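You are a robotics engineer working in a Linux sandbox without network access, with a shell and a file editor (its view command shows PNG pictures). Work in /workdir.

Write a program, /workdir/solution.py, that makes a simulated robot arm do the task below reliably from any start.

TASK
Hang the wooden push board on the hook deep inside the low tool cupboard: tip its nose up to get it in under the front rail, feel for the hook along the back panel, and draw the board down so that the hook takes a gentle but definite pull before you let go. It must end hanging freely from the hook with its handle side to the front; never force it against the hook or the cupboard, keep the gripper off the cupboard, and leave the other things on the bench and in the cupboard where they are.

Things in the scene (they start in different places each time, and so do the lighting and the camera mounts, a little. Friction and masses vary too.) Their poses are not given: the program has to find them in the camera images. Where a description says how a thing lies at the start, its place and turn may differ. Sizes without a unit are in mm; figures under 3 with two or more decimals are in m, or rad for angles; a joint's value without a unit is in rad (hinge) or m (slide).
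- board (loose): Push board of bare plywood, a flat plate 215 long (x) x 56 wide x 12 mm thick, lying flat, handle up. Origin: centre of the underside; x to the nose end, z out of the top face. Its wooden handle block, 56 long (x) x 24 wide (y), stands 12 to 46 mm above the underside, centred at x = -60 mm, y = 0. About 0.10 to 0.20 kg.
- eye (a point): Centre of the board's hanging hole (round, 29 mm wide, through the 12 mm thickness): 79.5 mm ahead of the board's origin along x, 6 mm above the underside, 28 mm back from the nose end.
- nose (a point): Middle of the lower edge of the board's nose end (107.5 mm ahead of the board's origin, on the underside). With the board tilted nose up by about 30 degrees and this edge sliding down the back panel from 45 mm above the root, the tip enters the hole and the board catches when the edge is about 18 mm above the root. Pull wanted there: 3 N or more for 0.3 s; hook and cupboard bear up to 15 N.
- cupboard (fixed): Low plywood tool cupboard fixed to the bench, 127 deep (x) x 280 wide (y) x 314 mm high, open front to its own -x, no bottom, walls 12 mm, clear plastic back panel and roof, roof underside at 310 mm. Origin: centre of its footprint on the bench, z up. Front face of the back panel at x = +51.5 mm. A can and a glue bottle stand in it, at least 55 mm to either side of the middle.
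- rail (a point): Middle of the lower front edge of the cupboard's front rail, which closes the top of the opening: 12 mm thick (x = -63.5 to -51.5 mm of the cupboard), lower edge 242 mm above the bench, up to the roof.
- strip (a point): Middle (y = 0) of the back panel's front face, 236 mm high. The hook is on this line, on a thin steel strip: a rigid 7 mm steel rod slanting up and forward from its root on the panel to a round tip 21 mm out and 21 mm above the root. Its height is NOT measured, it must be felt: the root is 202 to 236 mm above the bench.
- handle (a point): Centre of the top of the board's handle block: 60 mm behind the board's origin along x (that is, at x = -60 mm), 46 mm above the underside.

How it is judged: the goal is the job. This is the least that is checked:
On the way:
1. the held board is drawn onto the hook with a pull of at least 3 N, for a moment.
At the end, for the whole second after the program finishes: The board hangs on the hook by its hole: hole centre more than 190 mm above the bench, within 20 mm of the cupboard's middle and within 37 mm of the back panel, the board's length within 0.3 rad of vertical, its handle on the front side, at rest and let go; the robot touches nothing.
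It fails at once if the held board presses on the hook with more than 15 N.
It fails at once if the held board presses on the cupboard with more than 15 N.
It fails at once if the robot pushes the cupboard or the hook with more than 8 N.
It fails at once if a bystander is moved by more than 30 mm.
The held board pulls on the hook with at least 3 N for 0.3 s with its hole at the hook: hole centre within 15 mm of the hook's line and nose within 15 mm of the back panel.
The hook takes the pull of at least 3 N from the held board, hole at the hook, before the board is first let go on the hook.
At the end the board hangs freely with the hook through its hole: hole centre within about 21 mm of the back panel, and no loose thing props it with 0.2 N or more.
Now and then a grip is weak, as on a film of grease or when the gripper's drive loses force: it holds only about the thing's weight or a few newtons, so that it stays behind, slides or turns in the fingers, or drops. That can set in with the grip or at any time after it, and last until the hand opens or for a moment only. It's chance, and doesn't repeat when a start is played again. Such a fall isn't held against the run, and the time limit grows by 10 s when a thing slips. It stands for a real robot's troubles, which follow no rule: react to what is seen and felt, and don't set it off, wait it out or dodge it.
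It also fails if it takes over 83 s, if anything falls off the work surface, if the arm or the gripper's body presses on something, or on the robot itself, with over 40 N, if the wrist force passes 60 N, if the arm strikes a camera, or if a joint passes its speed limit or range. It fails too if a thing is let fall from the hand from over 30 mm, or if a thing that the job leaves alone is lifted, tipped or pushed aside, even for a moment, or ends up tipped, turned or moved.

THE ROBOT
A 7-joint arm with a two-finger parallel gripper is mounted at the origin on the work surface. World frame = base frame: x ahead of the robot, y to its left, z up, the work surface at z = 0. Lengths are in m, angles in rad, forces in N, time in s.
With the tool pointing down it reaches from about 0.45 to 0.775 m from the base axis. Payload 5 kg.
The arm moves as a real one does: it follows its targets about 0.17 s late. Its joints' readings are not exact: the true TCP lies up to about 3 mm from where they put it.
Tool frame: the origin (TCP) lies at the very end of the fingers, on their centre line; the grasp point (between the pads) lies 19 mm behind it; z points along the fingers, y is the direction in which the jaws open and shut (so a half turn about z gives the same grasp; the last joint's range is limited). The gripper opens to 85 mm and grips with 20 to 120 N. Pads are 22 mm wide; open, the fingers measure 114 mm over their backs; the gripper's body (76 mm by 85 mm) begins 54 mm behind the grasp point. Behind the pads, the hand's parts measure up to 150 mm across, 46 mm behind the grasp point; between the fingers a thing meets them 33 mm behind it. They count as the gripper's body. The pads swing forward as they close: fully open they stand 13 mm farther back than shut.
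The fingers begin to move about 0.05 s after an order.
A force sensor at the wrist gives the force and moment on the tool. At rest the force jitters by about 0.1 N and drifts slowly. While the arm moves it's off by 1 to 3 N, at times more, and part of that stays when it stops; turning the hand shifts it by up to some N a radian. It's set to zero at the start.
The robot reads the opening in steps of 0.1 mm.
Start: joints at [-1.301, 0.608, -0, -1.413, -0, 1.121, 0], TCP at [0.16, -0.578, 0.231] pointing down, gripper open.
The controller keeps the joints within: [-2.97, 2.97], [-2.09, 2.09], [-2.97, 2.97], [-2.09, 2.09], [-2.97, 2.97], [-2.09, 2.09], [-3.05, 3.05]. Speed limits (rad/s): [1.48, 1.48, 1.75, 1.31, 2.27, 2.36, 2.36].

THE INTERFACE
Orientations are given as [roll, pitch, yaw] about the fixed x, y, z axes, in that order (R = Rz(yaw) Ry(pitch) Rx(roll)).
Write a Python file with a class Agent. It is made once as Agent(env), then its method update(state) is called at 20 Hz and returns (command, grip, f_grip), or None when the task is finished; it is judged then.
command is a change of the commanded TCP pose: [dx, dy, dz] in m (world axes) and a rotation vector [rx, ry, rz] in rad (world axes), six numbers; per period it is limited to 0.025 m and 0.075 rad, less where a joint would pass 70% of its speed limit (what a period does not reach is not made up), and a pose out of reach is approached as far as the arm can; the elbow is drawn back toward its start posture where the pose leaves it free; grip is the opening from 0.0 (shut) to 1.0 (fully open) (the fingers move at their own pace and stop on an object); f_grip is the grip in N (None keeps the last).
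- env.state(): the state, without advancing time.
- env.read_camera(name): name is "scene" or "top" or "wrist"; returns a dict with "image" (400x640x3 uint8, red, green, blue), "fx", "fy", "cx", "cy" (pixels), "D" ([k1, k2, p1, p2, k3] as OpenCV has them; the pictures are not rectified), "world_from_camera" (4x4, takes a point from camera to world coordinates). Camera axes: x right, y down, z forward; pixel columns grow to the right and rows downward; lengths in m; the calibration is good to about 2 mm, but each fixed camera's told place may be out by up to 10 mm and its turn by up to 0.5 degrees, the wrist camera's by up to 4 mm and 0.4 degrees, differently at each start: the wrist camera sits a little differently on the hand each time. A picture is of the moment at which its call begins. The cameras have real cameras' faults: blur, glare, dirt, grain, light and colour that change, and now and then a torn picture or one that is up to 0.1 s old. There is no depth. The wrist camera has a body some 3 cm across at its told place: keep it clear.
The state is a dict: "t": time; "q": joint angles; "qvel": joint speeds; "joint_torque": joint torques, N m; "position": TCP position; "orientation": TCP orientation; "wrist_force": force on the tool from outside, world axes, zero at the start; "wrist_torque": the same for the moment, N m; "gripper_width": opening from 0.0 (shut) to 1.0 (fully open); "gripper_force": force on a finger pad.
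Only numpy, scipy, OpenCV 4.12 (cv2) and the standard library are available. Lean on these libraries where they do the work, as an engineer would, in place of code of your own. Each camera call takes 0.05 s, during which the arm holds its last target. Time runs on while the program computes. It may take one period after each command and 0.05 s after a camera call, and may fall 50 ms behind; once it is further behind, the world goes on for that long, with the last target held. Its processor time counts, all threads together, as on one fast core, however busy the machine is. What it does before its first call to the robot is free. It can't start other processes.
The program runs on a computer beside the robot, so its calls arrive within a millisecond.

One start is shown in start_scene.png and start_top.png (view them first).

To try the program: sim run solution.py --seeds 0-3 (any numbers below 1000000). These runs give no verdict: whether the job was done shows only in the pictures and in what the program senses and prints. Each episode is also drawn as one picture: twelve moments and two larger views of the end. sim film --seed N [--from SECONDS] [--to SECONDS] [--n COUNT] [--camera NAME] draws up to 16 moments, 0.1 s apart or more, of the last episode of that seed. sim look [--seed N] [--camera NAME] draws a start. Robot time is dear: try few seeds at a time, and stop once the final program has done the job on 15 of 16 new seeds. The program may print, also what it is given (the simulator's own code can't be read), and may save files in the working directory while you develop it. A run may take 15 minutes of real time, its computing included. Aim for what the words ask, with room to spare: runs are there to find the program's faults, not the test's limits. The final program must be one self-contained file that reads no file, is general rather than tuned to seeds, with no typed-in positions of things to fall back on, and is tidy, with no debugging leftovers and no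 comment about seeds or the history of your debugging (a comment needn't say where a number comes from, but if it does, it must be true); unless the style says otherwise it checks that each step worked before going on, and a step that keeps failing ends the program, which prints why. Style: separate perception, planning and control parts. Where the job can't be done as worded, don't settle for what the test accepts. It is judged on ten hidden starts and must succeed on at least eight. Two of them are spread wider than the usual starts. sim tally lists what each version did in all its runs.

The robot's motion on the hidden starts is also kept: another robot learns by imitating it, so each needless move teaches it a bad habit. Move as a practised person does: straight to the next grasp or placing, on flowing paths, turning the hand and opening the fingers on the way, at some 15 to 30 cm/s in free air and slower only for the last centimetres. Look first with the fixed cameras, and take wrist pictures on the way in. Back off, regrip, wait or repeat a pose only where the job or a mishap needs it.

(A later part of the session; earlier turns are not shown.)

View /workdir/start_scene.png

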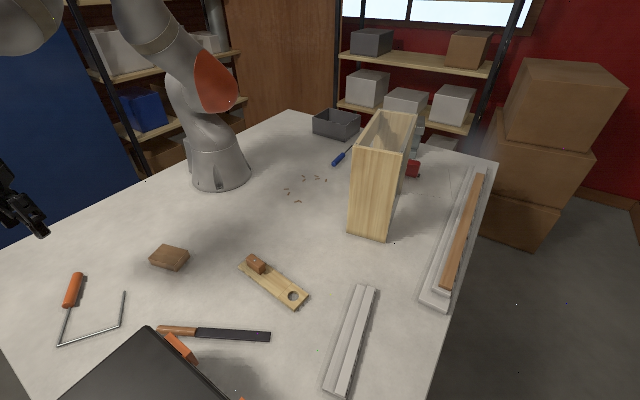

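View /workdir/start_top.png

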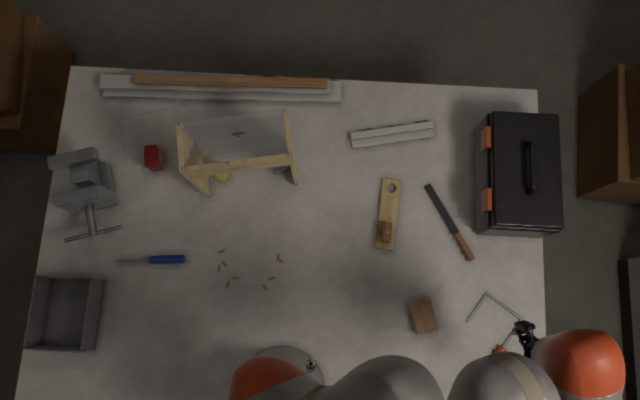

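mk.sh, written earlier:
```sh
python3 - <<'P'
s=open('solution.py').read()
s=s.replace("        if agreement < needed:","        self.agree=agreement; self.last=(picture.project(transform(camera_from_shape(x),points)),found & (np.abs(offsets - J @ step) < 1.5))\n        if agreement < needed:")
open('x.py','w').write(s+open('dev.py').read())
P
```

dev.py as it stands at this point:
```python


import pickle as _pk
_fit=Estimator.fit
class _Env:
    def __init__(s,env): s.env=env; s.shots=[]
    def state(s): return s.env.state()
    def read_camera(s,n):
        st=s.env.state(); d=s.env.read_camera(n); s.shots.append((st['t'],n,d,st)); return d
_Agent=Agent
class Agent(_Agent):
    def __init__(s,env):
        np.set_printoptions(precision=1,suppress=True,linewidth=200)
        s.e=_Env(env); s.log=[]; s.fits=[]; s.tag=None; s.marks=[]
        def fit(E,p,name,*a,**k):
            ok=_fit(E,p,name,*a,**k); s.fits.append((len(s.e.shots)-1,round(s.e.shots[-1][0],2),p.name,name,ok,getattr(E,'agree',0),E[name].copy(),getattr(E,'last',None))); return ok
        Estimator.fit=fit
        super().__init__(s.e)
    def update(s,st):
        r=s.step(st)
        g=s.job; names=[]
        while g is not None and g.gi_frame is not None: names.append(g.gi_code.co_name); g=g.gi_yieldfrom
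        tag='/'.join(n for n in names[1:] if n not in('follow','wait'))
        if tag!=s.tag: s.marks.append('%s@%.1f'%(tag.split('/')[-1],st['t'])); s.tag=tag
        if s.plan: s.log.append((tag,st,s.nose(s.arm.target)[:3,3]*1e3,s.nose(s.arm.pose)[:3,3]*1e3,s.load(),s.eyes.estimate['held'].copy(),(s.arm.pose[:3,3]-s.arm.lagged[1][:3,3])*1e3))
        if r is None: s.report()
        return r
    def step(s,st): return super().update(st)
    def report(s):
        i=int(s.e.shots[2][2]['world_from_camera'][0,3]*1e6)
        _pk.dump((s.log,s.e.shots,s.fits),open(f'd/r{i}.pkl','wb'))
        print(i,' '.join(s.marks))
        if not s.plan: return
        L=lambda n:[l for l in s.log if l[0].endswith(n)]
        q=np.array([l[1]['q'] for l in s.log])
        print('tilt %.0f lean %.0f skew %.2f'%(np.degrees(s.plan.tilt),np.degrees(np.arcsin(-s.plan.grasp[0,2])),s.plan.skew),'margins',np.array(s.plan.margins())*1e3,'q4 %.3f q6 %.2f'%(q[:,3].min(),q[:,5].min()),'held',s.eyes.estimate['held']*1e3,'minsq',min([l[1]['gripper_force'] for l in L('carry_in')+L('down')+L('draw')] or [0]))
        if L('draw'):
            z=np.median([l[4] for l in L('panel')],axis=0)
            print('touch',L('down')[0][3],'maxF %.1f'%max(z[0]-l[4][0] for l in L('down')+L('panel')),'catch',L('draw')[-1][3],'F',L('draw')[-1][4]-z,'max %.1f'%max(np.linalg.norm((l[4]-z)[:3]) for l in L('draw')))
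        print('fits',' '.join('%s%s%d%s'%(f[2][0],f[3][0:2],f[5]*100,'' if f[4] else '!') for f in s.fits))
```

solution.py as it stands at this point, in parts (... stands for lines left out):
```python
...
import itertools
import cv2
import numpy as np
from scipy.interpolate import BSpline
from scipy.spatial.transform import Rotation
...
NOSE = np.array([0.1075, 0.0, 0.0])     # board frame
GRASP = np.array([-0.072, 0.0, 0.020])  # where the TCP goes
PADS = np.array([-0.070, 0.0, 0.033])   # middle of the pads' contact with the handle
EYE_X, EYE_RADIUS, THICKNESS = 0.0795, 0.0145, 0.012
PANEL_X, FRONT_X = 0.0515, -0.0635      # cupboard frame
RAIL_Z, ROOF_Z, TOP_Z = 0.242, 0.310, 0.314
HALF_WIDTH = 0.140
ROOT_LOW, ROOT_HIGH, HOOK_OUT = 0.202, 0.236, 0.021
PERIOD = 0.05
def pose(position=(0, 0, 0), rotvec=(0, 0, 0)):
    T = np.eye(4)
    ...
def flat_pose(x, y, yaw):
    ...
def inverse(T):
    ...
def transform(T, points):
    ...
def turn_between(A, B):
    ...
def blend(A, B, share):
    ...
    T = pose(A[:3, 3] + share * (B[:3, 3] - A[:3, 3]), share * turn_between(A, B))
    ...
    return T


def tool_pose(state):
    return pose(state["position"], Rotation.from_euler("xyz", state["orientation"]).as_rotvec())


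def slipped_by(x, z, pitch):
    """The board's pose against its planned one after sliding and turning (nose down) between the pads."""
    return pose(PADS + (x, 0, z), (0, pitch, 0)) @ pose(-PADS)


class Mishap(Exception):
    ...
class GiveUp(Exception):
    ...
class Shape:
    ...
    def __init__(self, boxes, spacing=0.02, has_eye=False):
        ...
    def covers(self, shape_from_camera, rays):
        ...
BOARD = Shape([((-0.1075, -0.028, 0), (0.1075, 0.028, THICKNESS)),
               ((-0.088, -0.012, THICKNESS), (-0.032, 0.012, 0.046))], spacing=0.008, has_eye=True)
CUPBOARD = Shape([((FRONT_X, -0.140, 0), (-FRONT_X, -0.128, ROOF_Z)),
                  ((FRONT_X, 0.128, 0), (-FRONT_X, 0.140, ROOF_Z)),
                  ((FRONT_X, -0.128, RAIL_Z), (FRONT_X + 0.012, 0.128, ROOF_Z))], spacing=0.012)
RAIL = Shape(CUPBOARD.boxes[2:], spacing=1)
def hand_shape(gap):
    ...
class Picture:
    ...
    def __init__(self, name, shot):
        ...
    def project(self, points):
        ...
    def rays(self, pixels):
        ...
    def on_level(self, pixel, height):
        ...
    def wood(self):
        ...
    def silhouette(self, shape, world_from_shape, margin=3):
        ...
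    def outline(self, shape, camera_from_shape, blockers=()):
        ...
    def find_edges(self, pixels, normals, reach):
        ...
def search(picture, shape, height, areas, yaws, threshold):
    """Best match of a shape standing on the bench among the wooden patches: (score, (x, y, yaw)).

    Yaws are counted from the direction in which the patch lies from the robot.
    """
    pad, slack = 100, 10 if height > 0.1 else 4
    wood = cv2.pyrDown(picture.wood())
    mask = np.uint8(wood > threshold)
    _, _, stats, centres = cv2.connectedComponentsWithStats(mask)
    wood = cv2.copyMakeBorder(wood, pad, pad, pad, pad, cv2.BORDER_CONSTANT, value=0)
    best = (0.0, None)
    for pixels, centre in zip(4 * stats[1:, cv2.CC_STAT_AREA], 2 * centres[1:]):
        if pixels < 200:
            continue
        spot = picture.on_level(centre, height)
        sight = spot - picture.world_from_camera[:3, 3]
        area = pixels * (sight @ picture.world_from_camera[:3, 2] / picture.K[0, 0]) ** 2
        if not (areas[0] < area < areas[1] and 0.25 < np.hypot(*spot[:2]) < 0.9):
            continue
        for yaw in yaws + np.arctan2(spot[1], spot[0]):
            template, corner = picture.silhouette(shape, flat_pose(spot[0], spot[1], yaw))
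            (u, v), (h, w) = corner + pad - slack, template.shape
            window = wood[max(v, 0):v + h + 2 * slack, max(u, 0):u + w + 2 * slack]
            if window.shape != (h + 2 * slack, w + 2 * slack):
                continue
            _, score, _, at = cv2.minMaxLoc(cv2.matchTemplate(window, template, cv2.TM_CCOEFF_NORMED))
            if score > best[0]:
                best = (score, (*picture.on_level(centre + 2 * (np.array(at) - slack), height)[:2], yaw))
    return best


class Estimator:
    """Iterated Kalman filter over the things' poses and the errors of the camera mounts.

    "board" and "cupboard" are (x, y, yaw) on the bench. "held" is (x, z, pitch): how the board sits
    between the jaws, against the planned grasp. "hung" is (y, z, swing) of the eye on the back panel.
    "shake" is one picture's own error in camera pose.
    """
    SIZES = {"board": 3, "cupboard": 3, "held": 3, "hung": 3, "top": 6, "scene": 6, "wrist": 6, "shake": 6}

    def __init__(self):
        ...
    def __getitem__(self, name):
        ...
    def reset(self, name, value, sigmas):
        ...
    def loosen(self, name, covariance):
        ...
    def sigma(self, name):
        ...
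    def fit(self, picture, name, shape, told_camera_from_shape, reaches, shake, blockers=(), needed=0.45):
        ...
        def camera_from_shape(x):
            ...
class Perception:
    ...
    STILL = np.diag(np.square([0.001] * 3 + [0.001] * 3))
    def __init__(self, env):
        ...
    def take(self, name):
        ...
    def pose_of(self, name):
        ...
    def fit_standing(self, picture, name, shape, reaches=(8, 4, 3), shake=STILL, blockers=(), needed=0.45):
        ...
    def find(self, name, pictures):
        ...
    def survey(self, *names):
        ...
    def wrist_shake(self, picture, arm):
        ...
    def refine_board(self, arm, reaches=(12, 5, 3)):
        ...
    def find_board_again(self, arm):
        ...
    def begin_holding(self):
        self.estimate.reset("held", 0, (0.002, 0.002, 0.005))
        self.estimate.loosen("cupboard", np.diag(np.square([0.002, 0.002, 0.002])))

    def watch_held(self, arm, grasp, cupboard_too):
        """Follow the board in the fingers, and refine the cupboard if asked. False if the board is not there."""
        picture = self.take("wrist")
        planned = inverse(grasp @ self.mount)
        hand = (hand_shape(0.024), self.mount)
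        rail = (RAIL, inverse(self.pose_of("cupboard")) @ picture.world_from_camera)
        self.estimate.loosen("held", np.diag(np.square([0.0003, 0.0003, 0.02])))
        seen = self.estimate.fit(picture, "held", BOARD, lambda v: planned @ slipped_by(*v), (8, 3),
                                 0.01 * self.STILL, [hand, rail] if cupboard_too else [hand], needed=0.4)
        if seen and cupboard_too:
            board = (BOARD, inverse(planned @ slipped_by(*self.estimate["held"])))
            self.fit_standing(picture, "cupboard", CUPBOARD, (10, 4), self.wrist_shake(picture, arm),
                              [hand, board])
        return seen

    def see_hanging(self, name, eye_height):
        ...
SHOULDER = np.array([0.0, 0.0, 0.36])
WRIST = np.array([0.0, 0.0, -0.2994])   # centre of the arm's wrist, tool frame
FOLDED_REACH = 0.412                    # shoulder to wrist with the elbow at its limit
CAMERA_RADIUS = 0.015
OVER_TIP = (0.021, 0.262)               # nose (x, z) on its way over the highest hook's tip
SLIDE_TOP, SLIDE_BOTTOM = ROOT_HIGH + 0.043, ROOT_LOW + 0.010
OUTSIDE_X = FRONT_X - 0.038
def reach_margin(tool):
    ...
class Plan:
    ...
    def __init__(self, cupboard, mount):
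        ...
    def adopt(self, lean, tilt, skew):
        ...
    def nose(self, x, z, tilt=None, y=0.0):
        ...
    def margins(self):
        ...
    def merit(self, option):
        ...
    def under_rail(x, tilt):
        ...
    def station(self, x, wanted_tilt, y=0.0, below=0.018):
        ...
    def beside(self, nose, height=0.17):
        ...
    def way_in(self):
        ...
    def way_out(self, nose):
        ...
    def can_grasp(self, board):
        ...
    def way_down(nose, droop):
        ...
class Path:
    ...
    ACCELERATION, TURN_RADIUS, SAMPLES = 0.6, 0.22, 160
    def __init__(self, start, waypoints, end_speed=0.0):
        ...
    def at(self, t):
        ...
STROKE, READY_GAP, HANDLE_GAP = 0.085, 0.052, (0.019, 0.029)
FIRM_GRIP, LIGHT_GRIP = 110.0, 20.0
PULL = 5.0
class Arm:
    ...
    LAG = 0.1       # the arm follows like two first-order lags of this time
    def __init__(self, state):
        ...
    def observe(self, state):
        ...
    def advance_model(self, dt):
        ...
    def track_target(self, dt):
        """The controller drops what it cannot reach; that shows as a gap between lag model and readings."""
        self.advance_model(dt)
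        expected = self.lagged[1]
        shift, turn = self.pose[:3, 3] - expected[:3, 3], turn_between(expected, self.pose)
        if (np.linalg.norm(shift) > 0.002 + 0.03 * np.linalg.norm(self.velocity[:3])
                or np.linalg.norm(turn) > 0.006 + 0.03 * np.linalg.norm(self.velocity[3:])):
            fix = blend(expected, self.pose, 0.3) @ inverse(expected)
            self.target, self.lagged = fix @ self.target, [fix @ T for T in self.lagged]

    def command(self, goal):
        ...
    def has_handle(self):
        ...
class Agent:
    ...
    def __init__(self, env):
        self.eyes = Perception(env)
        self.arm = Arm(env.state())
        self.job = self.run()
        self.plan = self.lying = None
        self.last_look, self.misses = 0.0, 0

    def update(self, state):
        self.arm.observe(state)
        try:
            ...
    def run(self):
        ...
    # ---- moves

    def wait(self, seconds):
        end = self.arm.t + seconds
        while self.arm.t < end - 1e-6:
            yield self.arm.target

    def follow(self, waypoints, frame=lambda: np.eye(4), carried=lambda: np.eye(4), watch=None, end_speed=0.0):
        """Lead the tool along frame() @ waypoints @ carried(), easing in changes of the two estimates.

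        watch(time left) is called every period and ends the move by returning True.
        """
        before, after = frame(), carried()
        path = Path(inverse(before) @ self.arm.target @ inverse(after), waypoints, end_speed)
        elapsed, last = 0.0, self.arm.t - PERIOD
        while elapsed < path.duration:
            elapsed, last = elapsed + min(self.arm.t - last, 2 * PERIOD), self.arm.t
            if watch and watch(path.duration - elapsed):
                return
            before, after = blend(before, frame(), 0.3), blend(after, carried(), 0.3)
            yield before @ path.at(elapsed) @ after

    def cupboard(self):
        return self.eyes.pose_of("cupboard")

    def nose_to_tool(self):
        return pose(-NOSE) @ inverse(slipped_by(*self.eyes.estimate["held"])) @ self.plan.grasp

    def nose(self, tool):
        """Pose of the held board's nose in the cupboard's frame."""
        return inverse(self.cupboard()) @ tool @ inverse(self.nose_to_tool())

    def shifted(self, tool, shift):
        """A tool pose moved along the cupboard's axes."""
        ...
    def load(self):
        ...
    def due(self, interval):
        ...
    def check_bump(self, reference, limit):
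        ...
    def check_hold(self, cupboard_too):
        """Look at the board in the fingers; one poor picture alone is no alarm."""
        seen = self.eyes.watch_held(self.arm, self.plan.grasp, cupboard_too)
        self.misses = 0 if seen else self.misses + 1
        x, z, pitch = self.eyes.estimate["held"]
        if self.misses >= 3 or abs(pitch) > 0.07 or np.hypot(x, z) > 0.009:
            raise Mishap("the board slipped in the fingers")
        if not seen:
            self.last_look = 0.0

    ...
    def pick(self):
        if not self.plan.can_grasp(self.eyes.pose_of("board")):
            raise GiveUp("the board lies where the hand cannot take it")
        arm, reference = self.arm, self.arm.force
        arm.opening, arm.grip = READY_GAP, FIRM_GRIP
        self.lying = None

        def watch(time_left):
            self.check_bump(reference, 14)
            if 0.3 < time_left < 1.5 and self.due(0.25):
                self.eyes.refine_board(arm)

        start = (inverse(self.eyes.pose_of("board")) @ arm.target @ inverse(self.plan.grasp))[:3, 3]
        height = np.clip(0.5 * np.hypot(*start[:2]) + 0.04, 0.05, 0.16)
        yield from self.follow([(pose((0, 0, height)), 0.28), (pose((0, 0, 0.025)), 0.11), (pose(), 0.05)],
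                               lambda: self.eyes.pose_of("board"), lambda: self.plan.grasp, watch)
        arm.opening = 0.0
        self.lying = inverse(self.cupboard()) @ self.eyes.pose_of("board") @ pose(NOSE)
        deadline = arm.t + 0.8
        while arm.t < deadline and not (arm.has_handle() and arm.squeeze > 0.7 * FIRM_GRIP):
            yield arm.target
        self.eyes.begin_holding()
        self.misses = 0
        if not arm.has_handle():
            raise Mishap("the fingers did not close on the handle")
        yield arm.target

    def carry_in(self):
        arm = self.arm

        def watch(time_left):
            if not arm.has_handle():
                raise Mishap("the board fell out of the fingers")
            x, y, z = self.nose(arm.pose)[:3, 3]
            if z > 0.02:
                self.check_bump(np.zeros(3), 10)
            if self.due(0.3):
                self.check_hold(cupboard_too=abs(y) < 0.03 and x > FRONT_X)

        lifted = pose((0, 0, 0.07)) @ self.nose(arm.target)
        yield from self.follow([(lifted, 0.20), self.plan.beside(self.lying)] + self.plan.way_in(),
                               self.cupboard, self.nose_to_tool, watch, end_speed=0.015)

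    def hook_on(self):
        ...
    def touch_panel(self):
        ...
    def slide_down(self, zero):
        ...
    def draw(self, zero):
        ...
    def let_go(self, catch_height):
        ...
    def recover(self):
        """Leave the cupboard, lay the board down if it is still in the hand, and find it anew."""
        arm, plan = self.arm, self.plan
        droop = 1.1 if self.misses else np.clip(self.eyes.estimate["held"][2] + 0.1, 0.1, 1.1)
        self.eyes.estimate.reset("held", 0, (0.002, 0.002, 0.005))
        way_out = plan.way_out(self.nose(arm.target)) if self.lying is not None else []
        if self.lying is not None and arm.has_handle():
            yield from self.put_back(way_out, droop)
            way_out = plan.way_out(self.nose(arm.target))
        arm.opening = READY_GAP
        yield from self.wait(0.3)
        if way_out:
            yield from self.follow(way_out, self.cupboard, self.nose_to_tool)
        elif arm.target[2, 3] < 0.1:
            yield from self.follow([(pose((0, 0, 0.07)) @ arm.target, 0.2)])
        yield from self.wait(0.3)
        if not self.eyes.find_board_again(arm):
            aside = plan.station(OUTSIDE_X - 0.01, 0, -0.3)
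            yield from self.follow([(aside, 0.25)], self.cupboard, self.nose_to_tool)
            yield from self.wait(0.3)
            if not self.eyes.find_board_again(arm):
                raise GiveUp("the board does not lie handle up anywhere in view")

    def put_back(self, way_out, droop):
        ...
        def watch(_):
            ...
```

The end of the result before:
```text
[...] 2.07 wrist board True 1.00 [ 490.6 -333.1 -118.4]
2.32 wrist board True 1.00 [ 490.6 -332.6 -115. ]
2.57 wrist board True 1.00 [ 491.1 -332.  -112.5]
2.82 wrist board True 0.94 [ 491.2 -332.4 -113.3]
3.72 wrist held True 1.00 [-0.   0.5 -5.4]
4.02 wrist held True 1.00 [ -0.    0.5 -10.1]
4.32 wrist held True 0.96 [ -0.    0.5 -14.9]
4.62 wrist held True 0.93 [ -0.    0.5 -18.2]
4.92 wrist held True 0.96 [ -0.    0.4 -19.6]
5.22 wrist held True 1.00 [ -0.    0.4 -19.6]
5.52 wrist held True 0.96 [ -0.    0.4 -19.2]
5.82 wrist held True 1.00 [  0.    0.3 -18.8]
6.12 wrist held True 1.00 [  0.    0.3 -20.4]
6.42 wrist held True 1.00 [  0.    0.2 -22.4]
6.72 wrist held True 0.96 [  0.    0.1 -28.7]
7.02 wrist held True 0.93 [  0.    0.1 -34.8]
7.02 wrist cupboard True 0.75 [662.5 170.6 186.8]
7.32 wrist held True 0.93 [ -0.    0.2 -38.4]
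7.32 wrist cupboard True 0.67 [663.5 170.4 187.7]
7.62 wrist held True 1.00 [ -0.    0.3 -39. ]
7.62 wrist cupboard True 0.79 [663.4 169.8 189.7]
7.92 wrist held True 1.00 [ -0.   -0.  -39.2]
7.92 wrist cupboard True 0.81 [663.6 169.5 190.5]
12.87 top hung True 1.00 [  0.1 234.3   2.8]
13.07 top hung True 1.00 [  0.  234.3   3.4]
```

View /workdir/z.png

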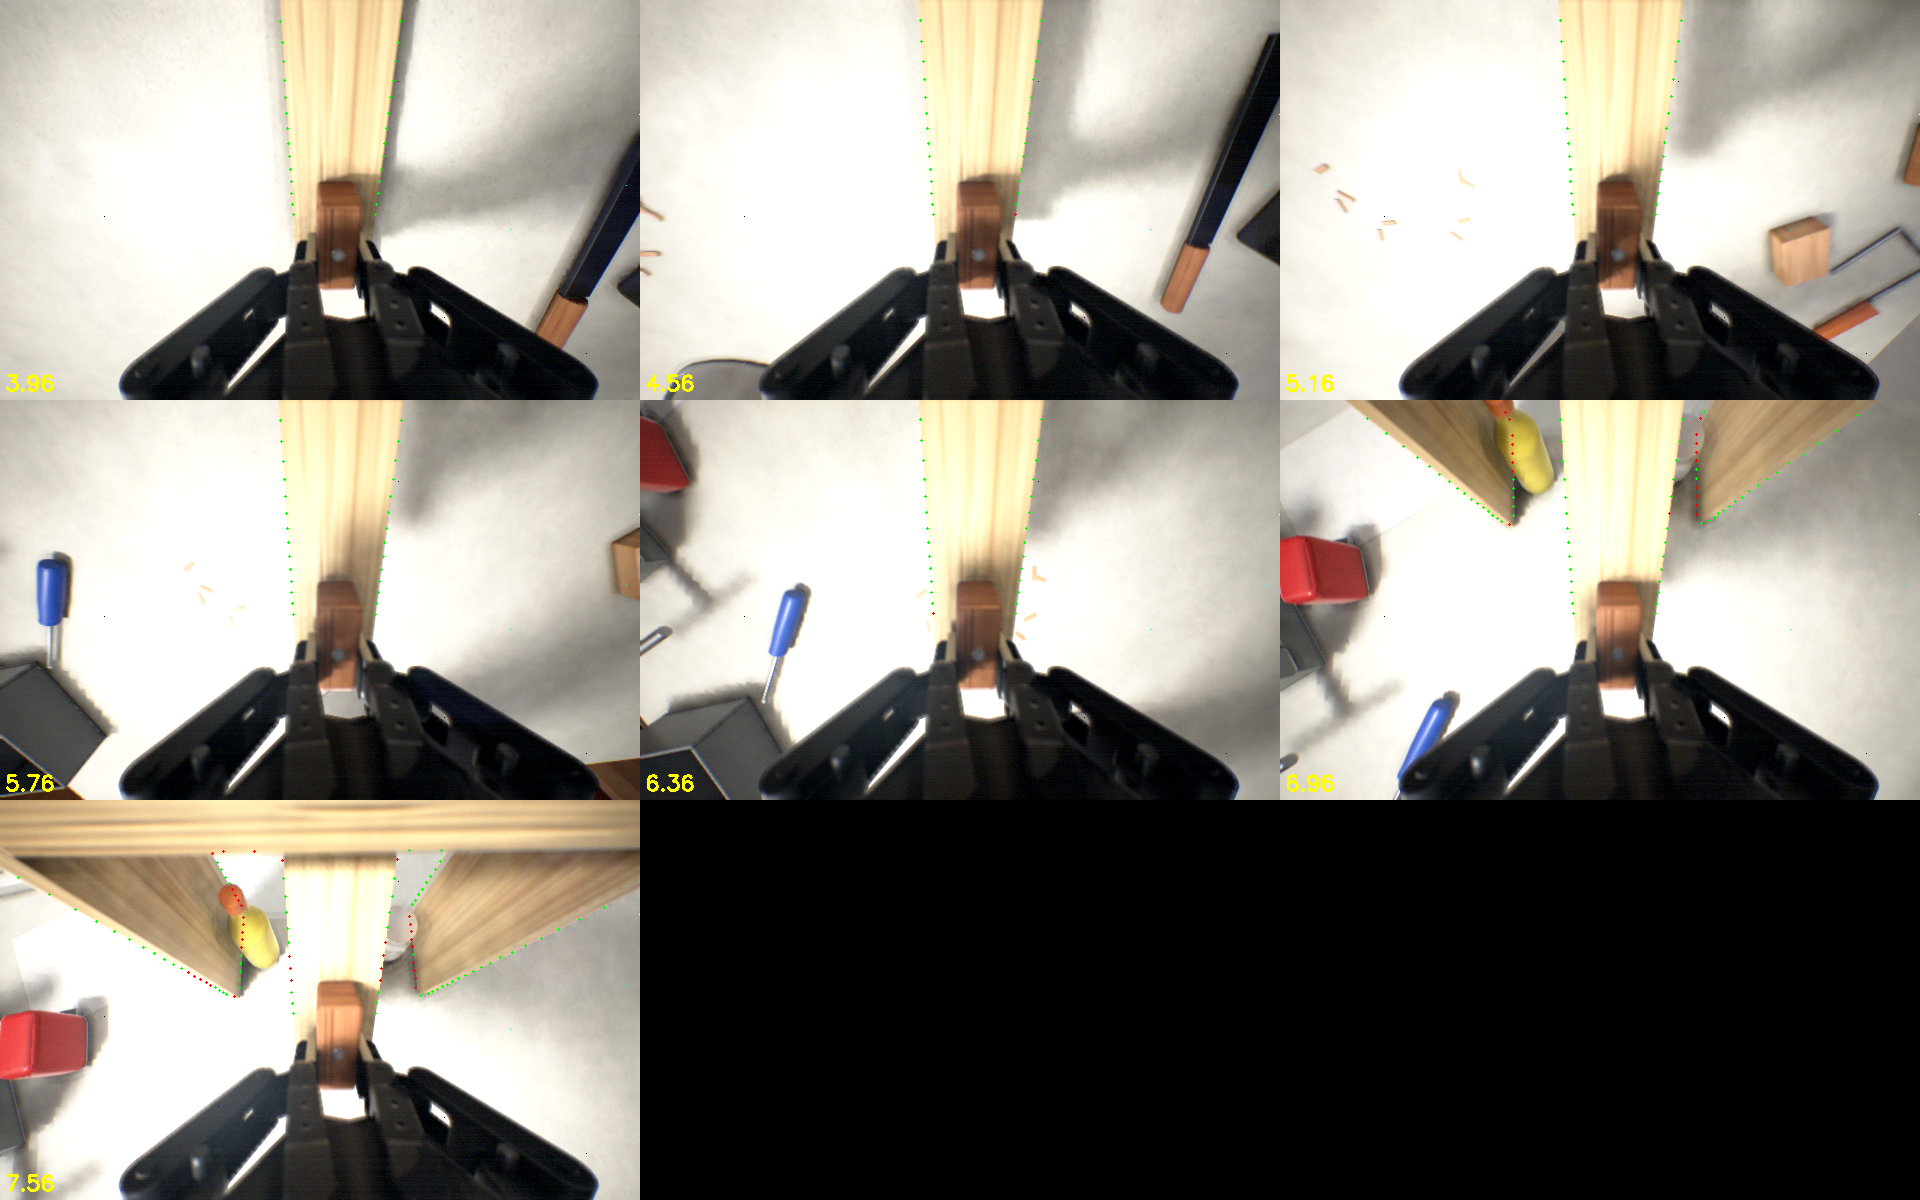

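```bash
cd /workdir; cat > a4.py <<'E'
from solution import *
import pickle,glob
np.set_printoptions(precision=1,suppress=True,linewidth=220)
for f in sorted(glob.glob('d/r*.pkl')):
    log,shots,fits=pickle.load(open(f,'rb'))
    H=[x for x in fits if x[3]=='held']; px=H[0][7][0]
    nn=np.c_[np.where(px[:,0]>px[:,0].mean(),1.,-1.),0*px[:,0]]
    keep=(px[:,1]>60)&(px[:,1]<170); px=px[keep]; nn=nn[keep]
    rows=[]; ref=None
    for x in H:
        sh=shots[x[0]][2]; p=Picture('wrist',sh); o,fd=p.find_edges(px,nn,3)
        im=cv2.GaussianBlur(sh['image'].astype(np.float32),(0,0),.9)
        st=np.arange(-6,6.1,.25); g=np.float32(px[:,None]+st[None,:,None]*nn[:,None])
        pr=cv2.remap(im,g,None,cv2.INTER_LINEAR)
        def pk(d): return st[4:-4][np.argmax(d,1)]
        a=pk(np.linalg.norm(pr[:,8:]-pr[:,:-8],axis=2))
        lin=(pr/255)**2.2; b=pk(np.linalg.norm(lin[:,8:]-lin[:,:-8],axis=2))
        ch=((pr[...,0]+pr[...,1])/2-pr[...,2])/(pr[...,0]+pr[...,1]+16); c=pk(ch[:,:-8]-ch[:,8:])
        red=(im[...,0]-im[...,1])/(im[...,0]+im[...,1]+16)
        if ref is None: ref=red[170:300,315:362].copy()
        m=cv2.matchTemplate(red[155:315,309:368],ref,cv2.TM_CCOEFF_NORMED); _,sc,_,(u,v)=cv2.minMaxLoc(m); col=m[:,u]
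        dv=v-15+(col[v+1]-col[v-1])/(2*(2*col[v]-col[v-1]-col[v+1]))
        rows.append([np.mean(k) for k in (o,a,b,c)]+[dv*10,sc*100])
    print(f); print(np.array(rows).T)
E
python3 a4.py
```

```text
d/r221526.pkl
[[  0.2   0.2   0.3   0.4   0.4   0.3   0.3   0.2   0.3   0.3   0.5   0.7   0.9   0.9   0.9]
 [  0.1   0.2   0.8   0.8   0.8   0.8   0.8   0.8   0.8   0.7   0.6   0.8   0.7   0.7   1.7]
 [  0.7   0.5   0.9   1.    1.    0.9   1.    1.    0.7   0.8   0.4   0.7   0.6   0.6   1.6]
 [  0.5   0.5   0.3   0.3   0.3   0.1   0.1   0.    0.1   0.4   0.6   1.1   1.    1.2   1.3]
 [  0.    0.4  -1.1  -0.9  -2.9  -2.1  -4.5  -2.1  -1.2   1.    2.8   0.2  -2.3  -0.    4.6]
 [100.   97.9  97.6  96.2  93.5  95.2  92.4  94.2  94.5  93.7  83.3  76.   76.5  78.3  46. ]]
d/r222851.pkl
[[  0.1   0.1   0.3   0.4   0.3   0.3   0.3   0.3   0.1   0.3   0.5   0.4   0.5]
 [ -0.2  -0.2   0.3   0.6   0.7   0.7   0.7   0.7   0.6   0.4   0.6   0.5  -0. ]
 [ -0.3  -0.3   0.2   0.3   0.8   0.8   0.8   0.8   0.8   0.6   0.4   0.2  -0.5]
 [  0.5   0.5   0.6   0.6   0.3   0.4   0.4   0.4   0.1   0.3   0.8   0.7   0.1]
 [  0.   -1.4  -1.1  -3.7  -3.7  -5.2  -3.2  -2.7  -8.2  -1.6  -2.1  -0.9  -0.1]
 [100.   99.8  98.1  98.3  93.   82.3  88.3  93.   91.6  96.1  92.   90.9  91.2]]
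d/r227113.pkl
[[  0.3   0.5   0.6   0.4   0.2  -0.    0.    0.2   0.2   0.4   0.8   1.2   1.1   1. ]
 [ -0.2  -0.1   0.3   0.3   0.6  -0.1   0.3   0.3   0.3   0.2   0.8   0.6   0.9   0.8]
 [ -0.5  -0.4   0.3   0.4   0.6   0.2   0.3   0.3   0.3   0.2   0.7   0.5   0.9   0.8]
 [  0.6   0.6   0.6   0.4   0.2  -0.5   0.    0.1   0.3   0.5   1.    1.2   1.    0.3]
 [  0.    0.7   1.3   0.5   0.5   0.7   5.4   0.1   0.7   0.2   1.2   6.7   2.    2.7]
 [100.   97.9  97.6  96.7  97.4  96.1  94.3  92.7  90.8  89.7  92.1  91.3  94.1  92.6]]
d/r251291.pkl
[[  0.2   0.3   0.5   0.5   0.3   0.3   0.2   0.2   0.1  -0.1  -0.4  -0.4  -0.4   0.1]
 [ -0.4  -0.3   0.2   0.1   0.3  -0.1   0.2   0.   -0.1   0.2   0.1   0.4   0.4   0.2]
 [ -0.6  -0.6  -0.3  -0.3  -0.2  -0.3  -0.1   0.    0.1   0.1   0.5   0.7   0.6   0.3]
 [  1.    1.    1.2   1.    0.6   0.5   0.8   0.4   0.1   0.1  -0.4  -0.4  -0.3  -0.6]
 [  0.   -1.8  -2.8  -1.4  -1.    0.5   2.6   3.9   1.3   2.2  -0.8  -5.7  -3.5  -3.6]
 [100.   99.2  99.4  97.5  92.7  82.4  83.8  89.4  83.   89.6  91.4  88.2  89.1  87.4]]
```

```bash
cd /workdir; python3 - <<'E'
s=open('solution.py').read()
def rep(a,b,n=1):
    global s
    assert s.count(a)>=1,a
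    s=s.replace(a,b)
rep('''def slipped_by(x, z, pitch):''','''def slipped_by(z, pitch):''')
rep("PADS + (x, 0, z)","PADS + (0, 0, z)")
rep('"held" is (x, z, pitch)','"held" is (z, pitch)'); rep('"held": 3','"held": 2')
rep('''self.estimate.reset("held", 0, (0.002, 0.002, 0.005))
        self.estimate.loosen''','''self.estimate.reset("held", 0, (0.002, 0.005))
        self.estimate.loosen''')
rep("[0.0003, 0.0003, 0.02]","[0.0003, 0.04]")
rep('''        self.eyes.estimate.reset("held", 0, (0.002, 0.002, 0.005))\n''','')
rep('estimate["held"][2] + 0.1','estimate["held"][1] + 0.1')
rep('''        x, z, pitch = self.eyes.estimate["held"]
        if self.misses >= 3 or abs(pitch) > 0.07 or np.hypot(x, z) > 0.009:''','''        z, pitch = self.eyes.estimate["held"]
        if self.misses >= 3 or not -0.12 < pitch < 0.05 or abs(z) > 0.008:''')
rep('''    def nose_to_tool(self):
        return pose(-NOSE) @ inverse(slipped_by(*self.eyes.estimate["held"])) @ self.plan.grasp

''','')
rep("inverse(self.nose_to_tool())","inverse(self.plan.nose_to_tool)")
a=s.index("    def follow("); b=s.index("    def cupboard(self)")
s=s[:a]+'''    def follow(self, waypoints, frame=lambda: np.eye(4), offset=np.eye(4), watch=None, end_speed=0.0):
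        """Lead the tool along frame() @ waypoints @ offset, easing in changes of the estimated frame.

        watch(time left) is called every period and ends the move by returning True.
        """
        eased = frame()
        path = Path(inverse(eased) @ self.arm.target @ inverse(offset), waypoints, end_speed)
        elapsed, last = 0.0, self.arm.t - PERIOD
        while elapsed < path.duration:
            elapsed, last = elapsed + min(self.arm.t - last, 2 * PERIOD), self.arm.t
            if watch and watch(path.duration - elapsed):
                return
            eased = blend(eased, frame(), 0.3)
            yield eased @ path.at(elapsed) @ offset

    def lead_nose(self, waypoints, watch=None, end_speed=0.0):
        yield from self.follow(waypoints, self.cupboard, self.plan.nose_to_tool, watch, end_speed)

'''+s[b:]
rep("lambda: self.plan.grasp, watch)\n","self.plan.grasp, watch)\n        yield from self.wait(0.15)\n")
rep('''        self.misses = 0
        if not arm.has_handle():
            raise Mishap("the fingers did not close on the handle")
        yield arm.target
''','''        self.misses, self.last_look = 0, arm.t - 0.2
        if not arm.has_handle():
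            raise Mishap("the fingers did not close on the handle")
''')
rep('''self.follow([(lifted, 0.20), self.plan.beside(self.lying)] + self.plan.way_in(),
                               self.cupboard, self.nose_to_tool, watch, end_speed=0.015)''','''self.lead_nose([(lifted, 0.20), self.plan.beside(self.lying)] + self.plan.way_in(), watch, 0.015)''')
import re
s=re.sub(r"self\.follow\((.*), self\.cupboard, self\.nose_to_tool",r"self.lead_nose(\1",s)
rep("0.002 + 0.03 *","0.002 + 0.04 *"); rep("0.006 + 0.03 *","0.006 + 0.04 *")
open('solution.py','w').write(s)
E
sed -i "s/('follow','wait')/('follow','wait','lead_nose')/" dev.py; rm d/r*; sh mk.sh; sim run x.py --seeds 5-12 | grep -v drawn
```

```text
seed 5: ran (16.02 s, 0.23 s of it while the program computed)
  peaks (forces smoothed over 0.04 s; joint_speed as a share of its limit): {'wrist_N': 14.26, 'joint_speed': 0.39}
  printed:
    The board hangs on the hook (14.7 s).
    227442 @0.1 pick@0.4 carry_in@4.0 touch_panel@8.5 slide_down@9.5 draw@12.5 let_go@13.2 @14.7
    tilt 43 lean 12 skew 0.00 margins [11.  27.9 31.2] q4 -2.061 q6 0.21 held [ -1.  -41.7] minsq 107.10839509963989
    touch [ 50.1  -0.  278.9] maxF 2.9 catch [ 49.3   0.  238.3] F [ 3.4 -0.2  4.3 -1.3] max 5.8
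    fits tcu79 scu56 sbo100 tbo98 wbo72 wbo100 wbo100 wbo100 wbo94 whe100 whe100 whe93 whe100 whe96 whe100 whe100 whe100 whe96 whe100 whe100 whe100 wcu66 whe100 wcu64 whe85 wcu65 whe100 wcu68 thu97 thu95
seed 6: ran (15.9 s, 0.2 s of it while the program computed)
  peaks (forces smoothed over 0.04 s; joint_speed as a share of its limit): {'wrist_N': 14.04, 'joint_speed': 0.35}
  printed:
    The board hangs on the hook (14.6 s).
    217484 @0.1 pick@0.4 carry_in@4.2 touch_panel@8.3 slide_down@9.5 draw@12.0 let_go@13.1 @14.6
    tilt 43 lean 16 skew 0.00 margins [ 9.2 16.8 31.2] q4 -2.055 q6 0.23 held [  0.1 -22.3] minsq 107.23993062973022
    touch [ 51.4   0.  278.9] maxF 3.6 catch [ 50.7   0.2 245.8] F [ 3.2 -0.4  4.9 -1.4] max 5.9
    fits tcu88 scu72 sbo97 tbo100 wbo59! wbo71 wbo52! wbo93 wbo73 whe96 whe100 whe100 whe100 whe100 whe100 whe100 whe96 whe100 whe100 wcu96 whe96 wcu75 whe100 wcu64 whe100 wcu67 whe100 wcu74 thu89 thu95
seed 7: ran (17.02 s, 0.27 s of it while the program computed)
  peaks (forces smoothed over 0.04 s; joint_speed as a share of its limit): {'wrist_N': 11.91, 'joint_speed': 0.41}
  printed:
    The board hangs on the hook (15.7 s).
    205382 @0.1 pick@0.5 carry_in@3.9 touch_panel@8.3 slide_down@9.3 draw@13.5 let_go@14.2 @15.7
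    tilt 43 lean 16 skew 0.00 margins [ 4.6 16.8 31.2] q4 -2.070 q6 0.19 held [0.5 3.3] minsq 107.26212501525879
    touch [ 50.7   0.2 278.9] maxF 3.8 catch [ 50.    0.3 223.1] F [ 3.3 -0.   4.6 -1.3] max 6.4
    fits tcu78 scu79 sbo83 tbo100 wbo100 wbo100 wbo100 wbo97 wbo91 whe100 whe100 whe100 whe100 whe100 whe100 whe100 whe100 whe96 whe100 whe92 wcu100 whe96 wcu71 whe96 wcu75 whe100 wcu74 whe100 wcu63 thu93 thu95
seed 8: ran (16.83 s, 0.28 s of it while the program computed)
  peaks (forces smoothed over 0.04 s; joint_speed as a share of its limit): {'wrist_N': 11.19, 'joint_speed': 0.36}
  printed:
    The board hangs on the hook (15.5 s).
    223486 @0.1 pick@0.5 carry_in@4.2 touch_panel@8.6 slide_down@9.9 draw@13.0 let_go@14.0 @15.5
    tilt 43 lean 16 skew 0.00 margins [ 6.7 16.8 31.2] q4 -2.070 q6 0.20 held [ -0.1 -36.4] minsq 107.30024814605713
    touch [ 52.1   0.  278.8] maxF 4.4 catch [ 51.4   0.2 237.8] F [ 3.8 -0.2  5.  -1.5] max 6.3
    fits tcu90 scu83 sbo100 tbo100 wbo97 wbo100 wbo100 wbo100 wbo93 whe100 whe100 whe100 whe100 whe100 whe100 whe96 whe100 whe96 whe100 whe100 wcu78 whe96 wcu66 whe96 wcu77 whe95 wcu75 whe100 wcu73 thu98 thu98
seed 9: ran (15.25 s, 0.2 s of it while the program computed)
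  peaks (forces smoothed over 0.04 s; joint_speed as a share of its limit): {'wrist_N': 12.78, 'joint_speed': 0.37}
  printed:
    The board hangs on the hook (13.9 s).
    240874 @0.1 pick@0.4 carry_in@3.9 touch_panel@7.8 slide_down@9.1 draw@11.1 let_go@12.4 @13.9
    tilt 33 lean 14 skew 0.06 margins [ 7.6 13.1 12.8] q4 -2.062 q6 0.42 held [  0.1 -30.3] minsq 107.28365421295166
    touch [ 51.2   0.7 278.9] maxF 2.7 catch [ 50.7   0.7 252.6] F [ 3.8 -0.1  5.1 -1.5] max 6.4
    fits tcu94 scu66 sbo100 tbo100 wbo100 wbo100 wbo100 wbo100 wbo93 whe96 whe96 whe96 whe100 whe100 whe100 whe100 whe100 whe100 wcu75 whe96 wcu75 whe96 wcu75 whe100 wcu74 whe100 wcu68 thu88 thu89
seed 10: ran (15.38 s, 0.33 s of it while the program computed)
  peaks (forces smoothed over 0.04 s; joint_speed as a share of its limit): {'wrist_N': 15.08, 'joint_speed': 0.39}
  printed:
    The board hangs on the hook (14.0 s).
    220254 @0.1 pick@0.5 carry_in@4.1 touch_panel@8.0 slide_down@9.0 draw@11.5 let_go@12.5 @14.0
    tilt 43 lean 16 skew 0.00 margins [12.5 16.8 31.2] q4 -2.065 q6 0.20 held [ -0.8 -25.8] minsq 106.85439348220825
    touch [ 50.7   0.1 278.9] maxF 2.9 catch [ 50.    0.2 246.1] F [ 3.7 -0.2  4.7 -1.4] max 6.0
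    fits tcu86 scu65 sbo100 tbo100 wbo76 wbo97 wbo100 wbo100 wbo93 whe96 whe92 whe89 whe89 whe100 whe96 whe92 whe100 whe92 wcu96 whe100 wcu82 whe96 wcu80 whe91 wcu78 whe100 wcu79 thu98 thu98
seed 11: ran (16.52 s, 0.27 s of it while the program computed)
  peaks (forces smoothed over 0.04 s; joint_speed as a share of its limit): {'wrist_N': 17.58, 'joint_speed': 0.39}
  printed:
    The board hangs on the hook (15.2 s).
    232773 @0.1 pick@0.5 carry_in@4.0 touch_panel@8.0 slide_down@9.0 draw@13.0 let_go@13.7 @15.2
    tilt 41 lean 16 skew -0.12 margins [ 4.4 16.2 27.1] q4 -2.087 q6 0.32 held [  0.7 -15.5] minsq 106.90505504608154
    touch [ 47.   -1.  278.9] maxF 2.3 catch [ 46.2  -1.  225.7] F [ 3.  -0.2  4.5 -1.4] max 8.1
    fits tcu84 scu92 sbo100 tbo71 wbo79 wbo64 wbo100 wbo100 wbo93 whe100 whe100 whe92 whe89 whe92 whe92 whe100 whe92 whe100 whe100 wcu94 whe96 wcu80 whe96 wcu83 whe100 wcu81 thu98 thu100
seed 12: ran (15.64 s, 0.14 s of it while the program computed)
  peaks (forces smoothed over 0.04 s; joint_speed as a share of its limit): {'wrist_N': 10.41, 'joint_speed': 0.47}
  printed:
    The board hangs on the hook (14.3 s).
    229808 @0.1 pick@0.3 carry_in@3.8 touch_panel@8.4 slide_down@9.7 draw@12.1 let_go@12.8 @14.3
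    tilt 43 lean 12 skew 0.00 margins [ 7.2 27.9 31.2] q4 -2.081 q6 0.24 held [  0.4 -12.6] minsq 107.33719825744629
    touch [ 52.1   0.  278.9] maxF 4.4 catch [ 51.3   0.  247.9] F [ 2.8 -0.3  4.8 -1.4] max 7.7
    fits tcu94 scu86 sbo98 tbo100 wbo100 wbo97 wbo97 wbo100 wbo94 whe100 whe100 whe96 whe100 whe100 whe100 whe100 whe100 whe100 whe100 whe100 whe96 wcu88 whe89 wcu80 whe100 wcu79 whe100 wcu80 thu98 thu98
8 run
```

```bash
cd /workdir; cat > fault.py <<'E'

_A2=Agent
class Agent(_A2):
    done=False; t0=None; tp=None
    def step(s,st):
        r=super().step(st)
        if r is None: return r
        i=int(s.e.shots[2][2]['world_from_camera'][0,3]*1e6)
        phase,delay,dur,w=FAULTS.get(i,FAULTS.get(0))
        if s.tp is None and (s.tag or '').endswith(phase): s.tp=st['t']
        if s.tp is not None and not s.done and st['t']>=s.tp+delay:
            if s.t0 is None: s.t0=st['t']; print('FAULT',phase,delay,dur,w,'at %.2f'%s.t0)
            if st['t']>s.t0+dur or r[1]>0.4: s.done=True
            else: r=(r[0],w/85,r[2])
        return r
E
cat > fr.sh <<'E'
sh mk.sh; (cat x.py fault.py; echo "FAULTS={$2}") > xf.py; sim run xf.py --seeds $1 | grep -v -e drawn -e '  fits' 
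E
sh fr.sh 5-8 "227442:('carry_in',0,99,23.9),217484:('carry_in',1.3,99,23.9),205382:('carry_in',1.8,99,30),223486:('carry_in',3.5,99,23.9)"; ls -t pics | head -4
```

```text
seed 5: stopped at 5.72 s: the force at the wrist passed 60 N (5.72 s, 0.14 s of it while the program computed)
  peaks (forces smoothed over 0.04 s; joint_speed as a share of its limit): {'wrist_N': 64.9, 'joint_speed': 0.29}
  printed:
    FAULT carry_in 0 99 23.9 at 3.99
    At 4.5 s: the board slipped in the fingers
seed 6: stopped at 13.61 s: the program stopped with an error, or used up its computing time (13.61 s, 0.16 s of it while the program computed)
  peaks (forces smoothed over 0.04 s; joint_speed as a share of its limit): {'wrist_N': 14.25, 'joint_speed': 0.6}
  printed:
    Traceback (most recent call last):
      File "/workdir/xf.py", line 886, in update
        r=s.step(st)
      File "/workdir/xf.py", line 912, in step
        r=super().step(st)
      File "/workdir/xf.py", line 894, in step
        def step(s,st): return super().update(st)
                               ~~~~~~~~~~~~~~^^^^
      File "/workdir/xf.py", line 617, in update
        self.arm.observe(state)
        ~~~~~~~~~~~~~~~~^^^^^^^
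      File "/workdir/xf.py", line 578, in observe
        self.track_target(dt)
        ~~~~~~~~~~~~~~~~~^^^^
      File "/workdir/xf.py", line 588, in track_target
        self.advance_model(dt)
        ~~~~~~~~~~~~~~~~~~^^^^
      File "/workdir/xf.py", line 583, in advance_model
        late = blend(second, first, dt / (dt + self.LAG))
      File "/workdir/xf.py", line 58, in blend
        T = pose(A[:3, 3] + share * (B[:3, 3] - A[:3, 3]), share * turn_between(A, B))
                                                                   ~~~~~~~~~~~~^^^^^^
      File "/workdir/xf.py", line 53, in turn_between
        return Rotation.from_matrix(B[:3, :3] @ A[:3, :3].T).as_rotvec()
               ~~~~~~~~~~~~~~~~~~~~^^^^^^^^^^^^^^^^^^^^^^^^^
      File "scipy/spatial/transform/_rotation.pyx", line 1143, in scipy.spatial.transform._rotation.Rotation.from_matrix
    ValueError: Non-positive determinant (left-handed or null coordinate frame) in rotation matrix 0: [[ 0. -0.  0.]
     [-0.  0. -0.]
     [ 0. -0.  0.]].
    FAULT carry_in 1.3 99 23.9 at 5.56
    At 6.0 s: the board slipped in the fingers
seed 7: ran (19.94 s, 0.14 s of it while the program computed)
  peaks (forces smoothed over 0.04 s; joint_speed as a share of its limit): {'wrist_N': 24.85, 'joint_speed': 0.44}
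  printed:
    FAULT carry_in 1.8 99 30 at 5.59
    At 5.7 s: the board fell out of the fingers
    The board hangs on the hook (18.6 s).
    205382 @0.1 pick@0.3 carry_in@3.7 recover@5.7 pick@6.3 carry_in@8.2 touch_panel@11.5 slide_down@12.3 draw@16.4 let_go@17.1 @18.6
    tilt 43 lean 16 skew 0.00 margins [ 4.6 16.8 31.2] q4 -2.084 q6 0.19 held [-0.2 18.9] minsq 106.70672178268433
    touch [ 49.3   0.1 278.8] maxF 4.0 catch [ 48.6   0.2 224.5] F [ 3.4 -0.2  4.5 -1.3] max 6.1
seed 8: ran (21.41 s, 3.81 s of it while the program computed)
  peaks (forces smoothed over 0.04 s; joint_speed as a share of its limit): {'wrist_N': 11.07, 'joint_speed': 0.38}
  printed:
    FAULT carry_in 3.5 99 23.9 at 7.78
    At 7.9 s: the board slipped in the fingers
    Stopped at 18.4 s: the board does not lie handle up anywhere in view
    223486 @0.1 pick@0.5 carry_in@4.2 put_back@7.9 recover@12.9 @18.4
    tilt 43 lean 16 skew 0.00 margins [ 6.7 16.8 31.2] q4 -2.070 q6 0.32 held [ 0.2 68.3] minsq 1.972342561930418
4 run
film_45_8.png
film_45_7.png
film_45_6.png
film_45_5.png
```

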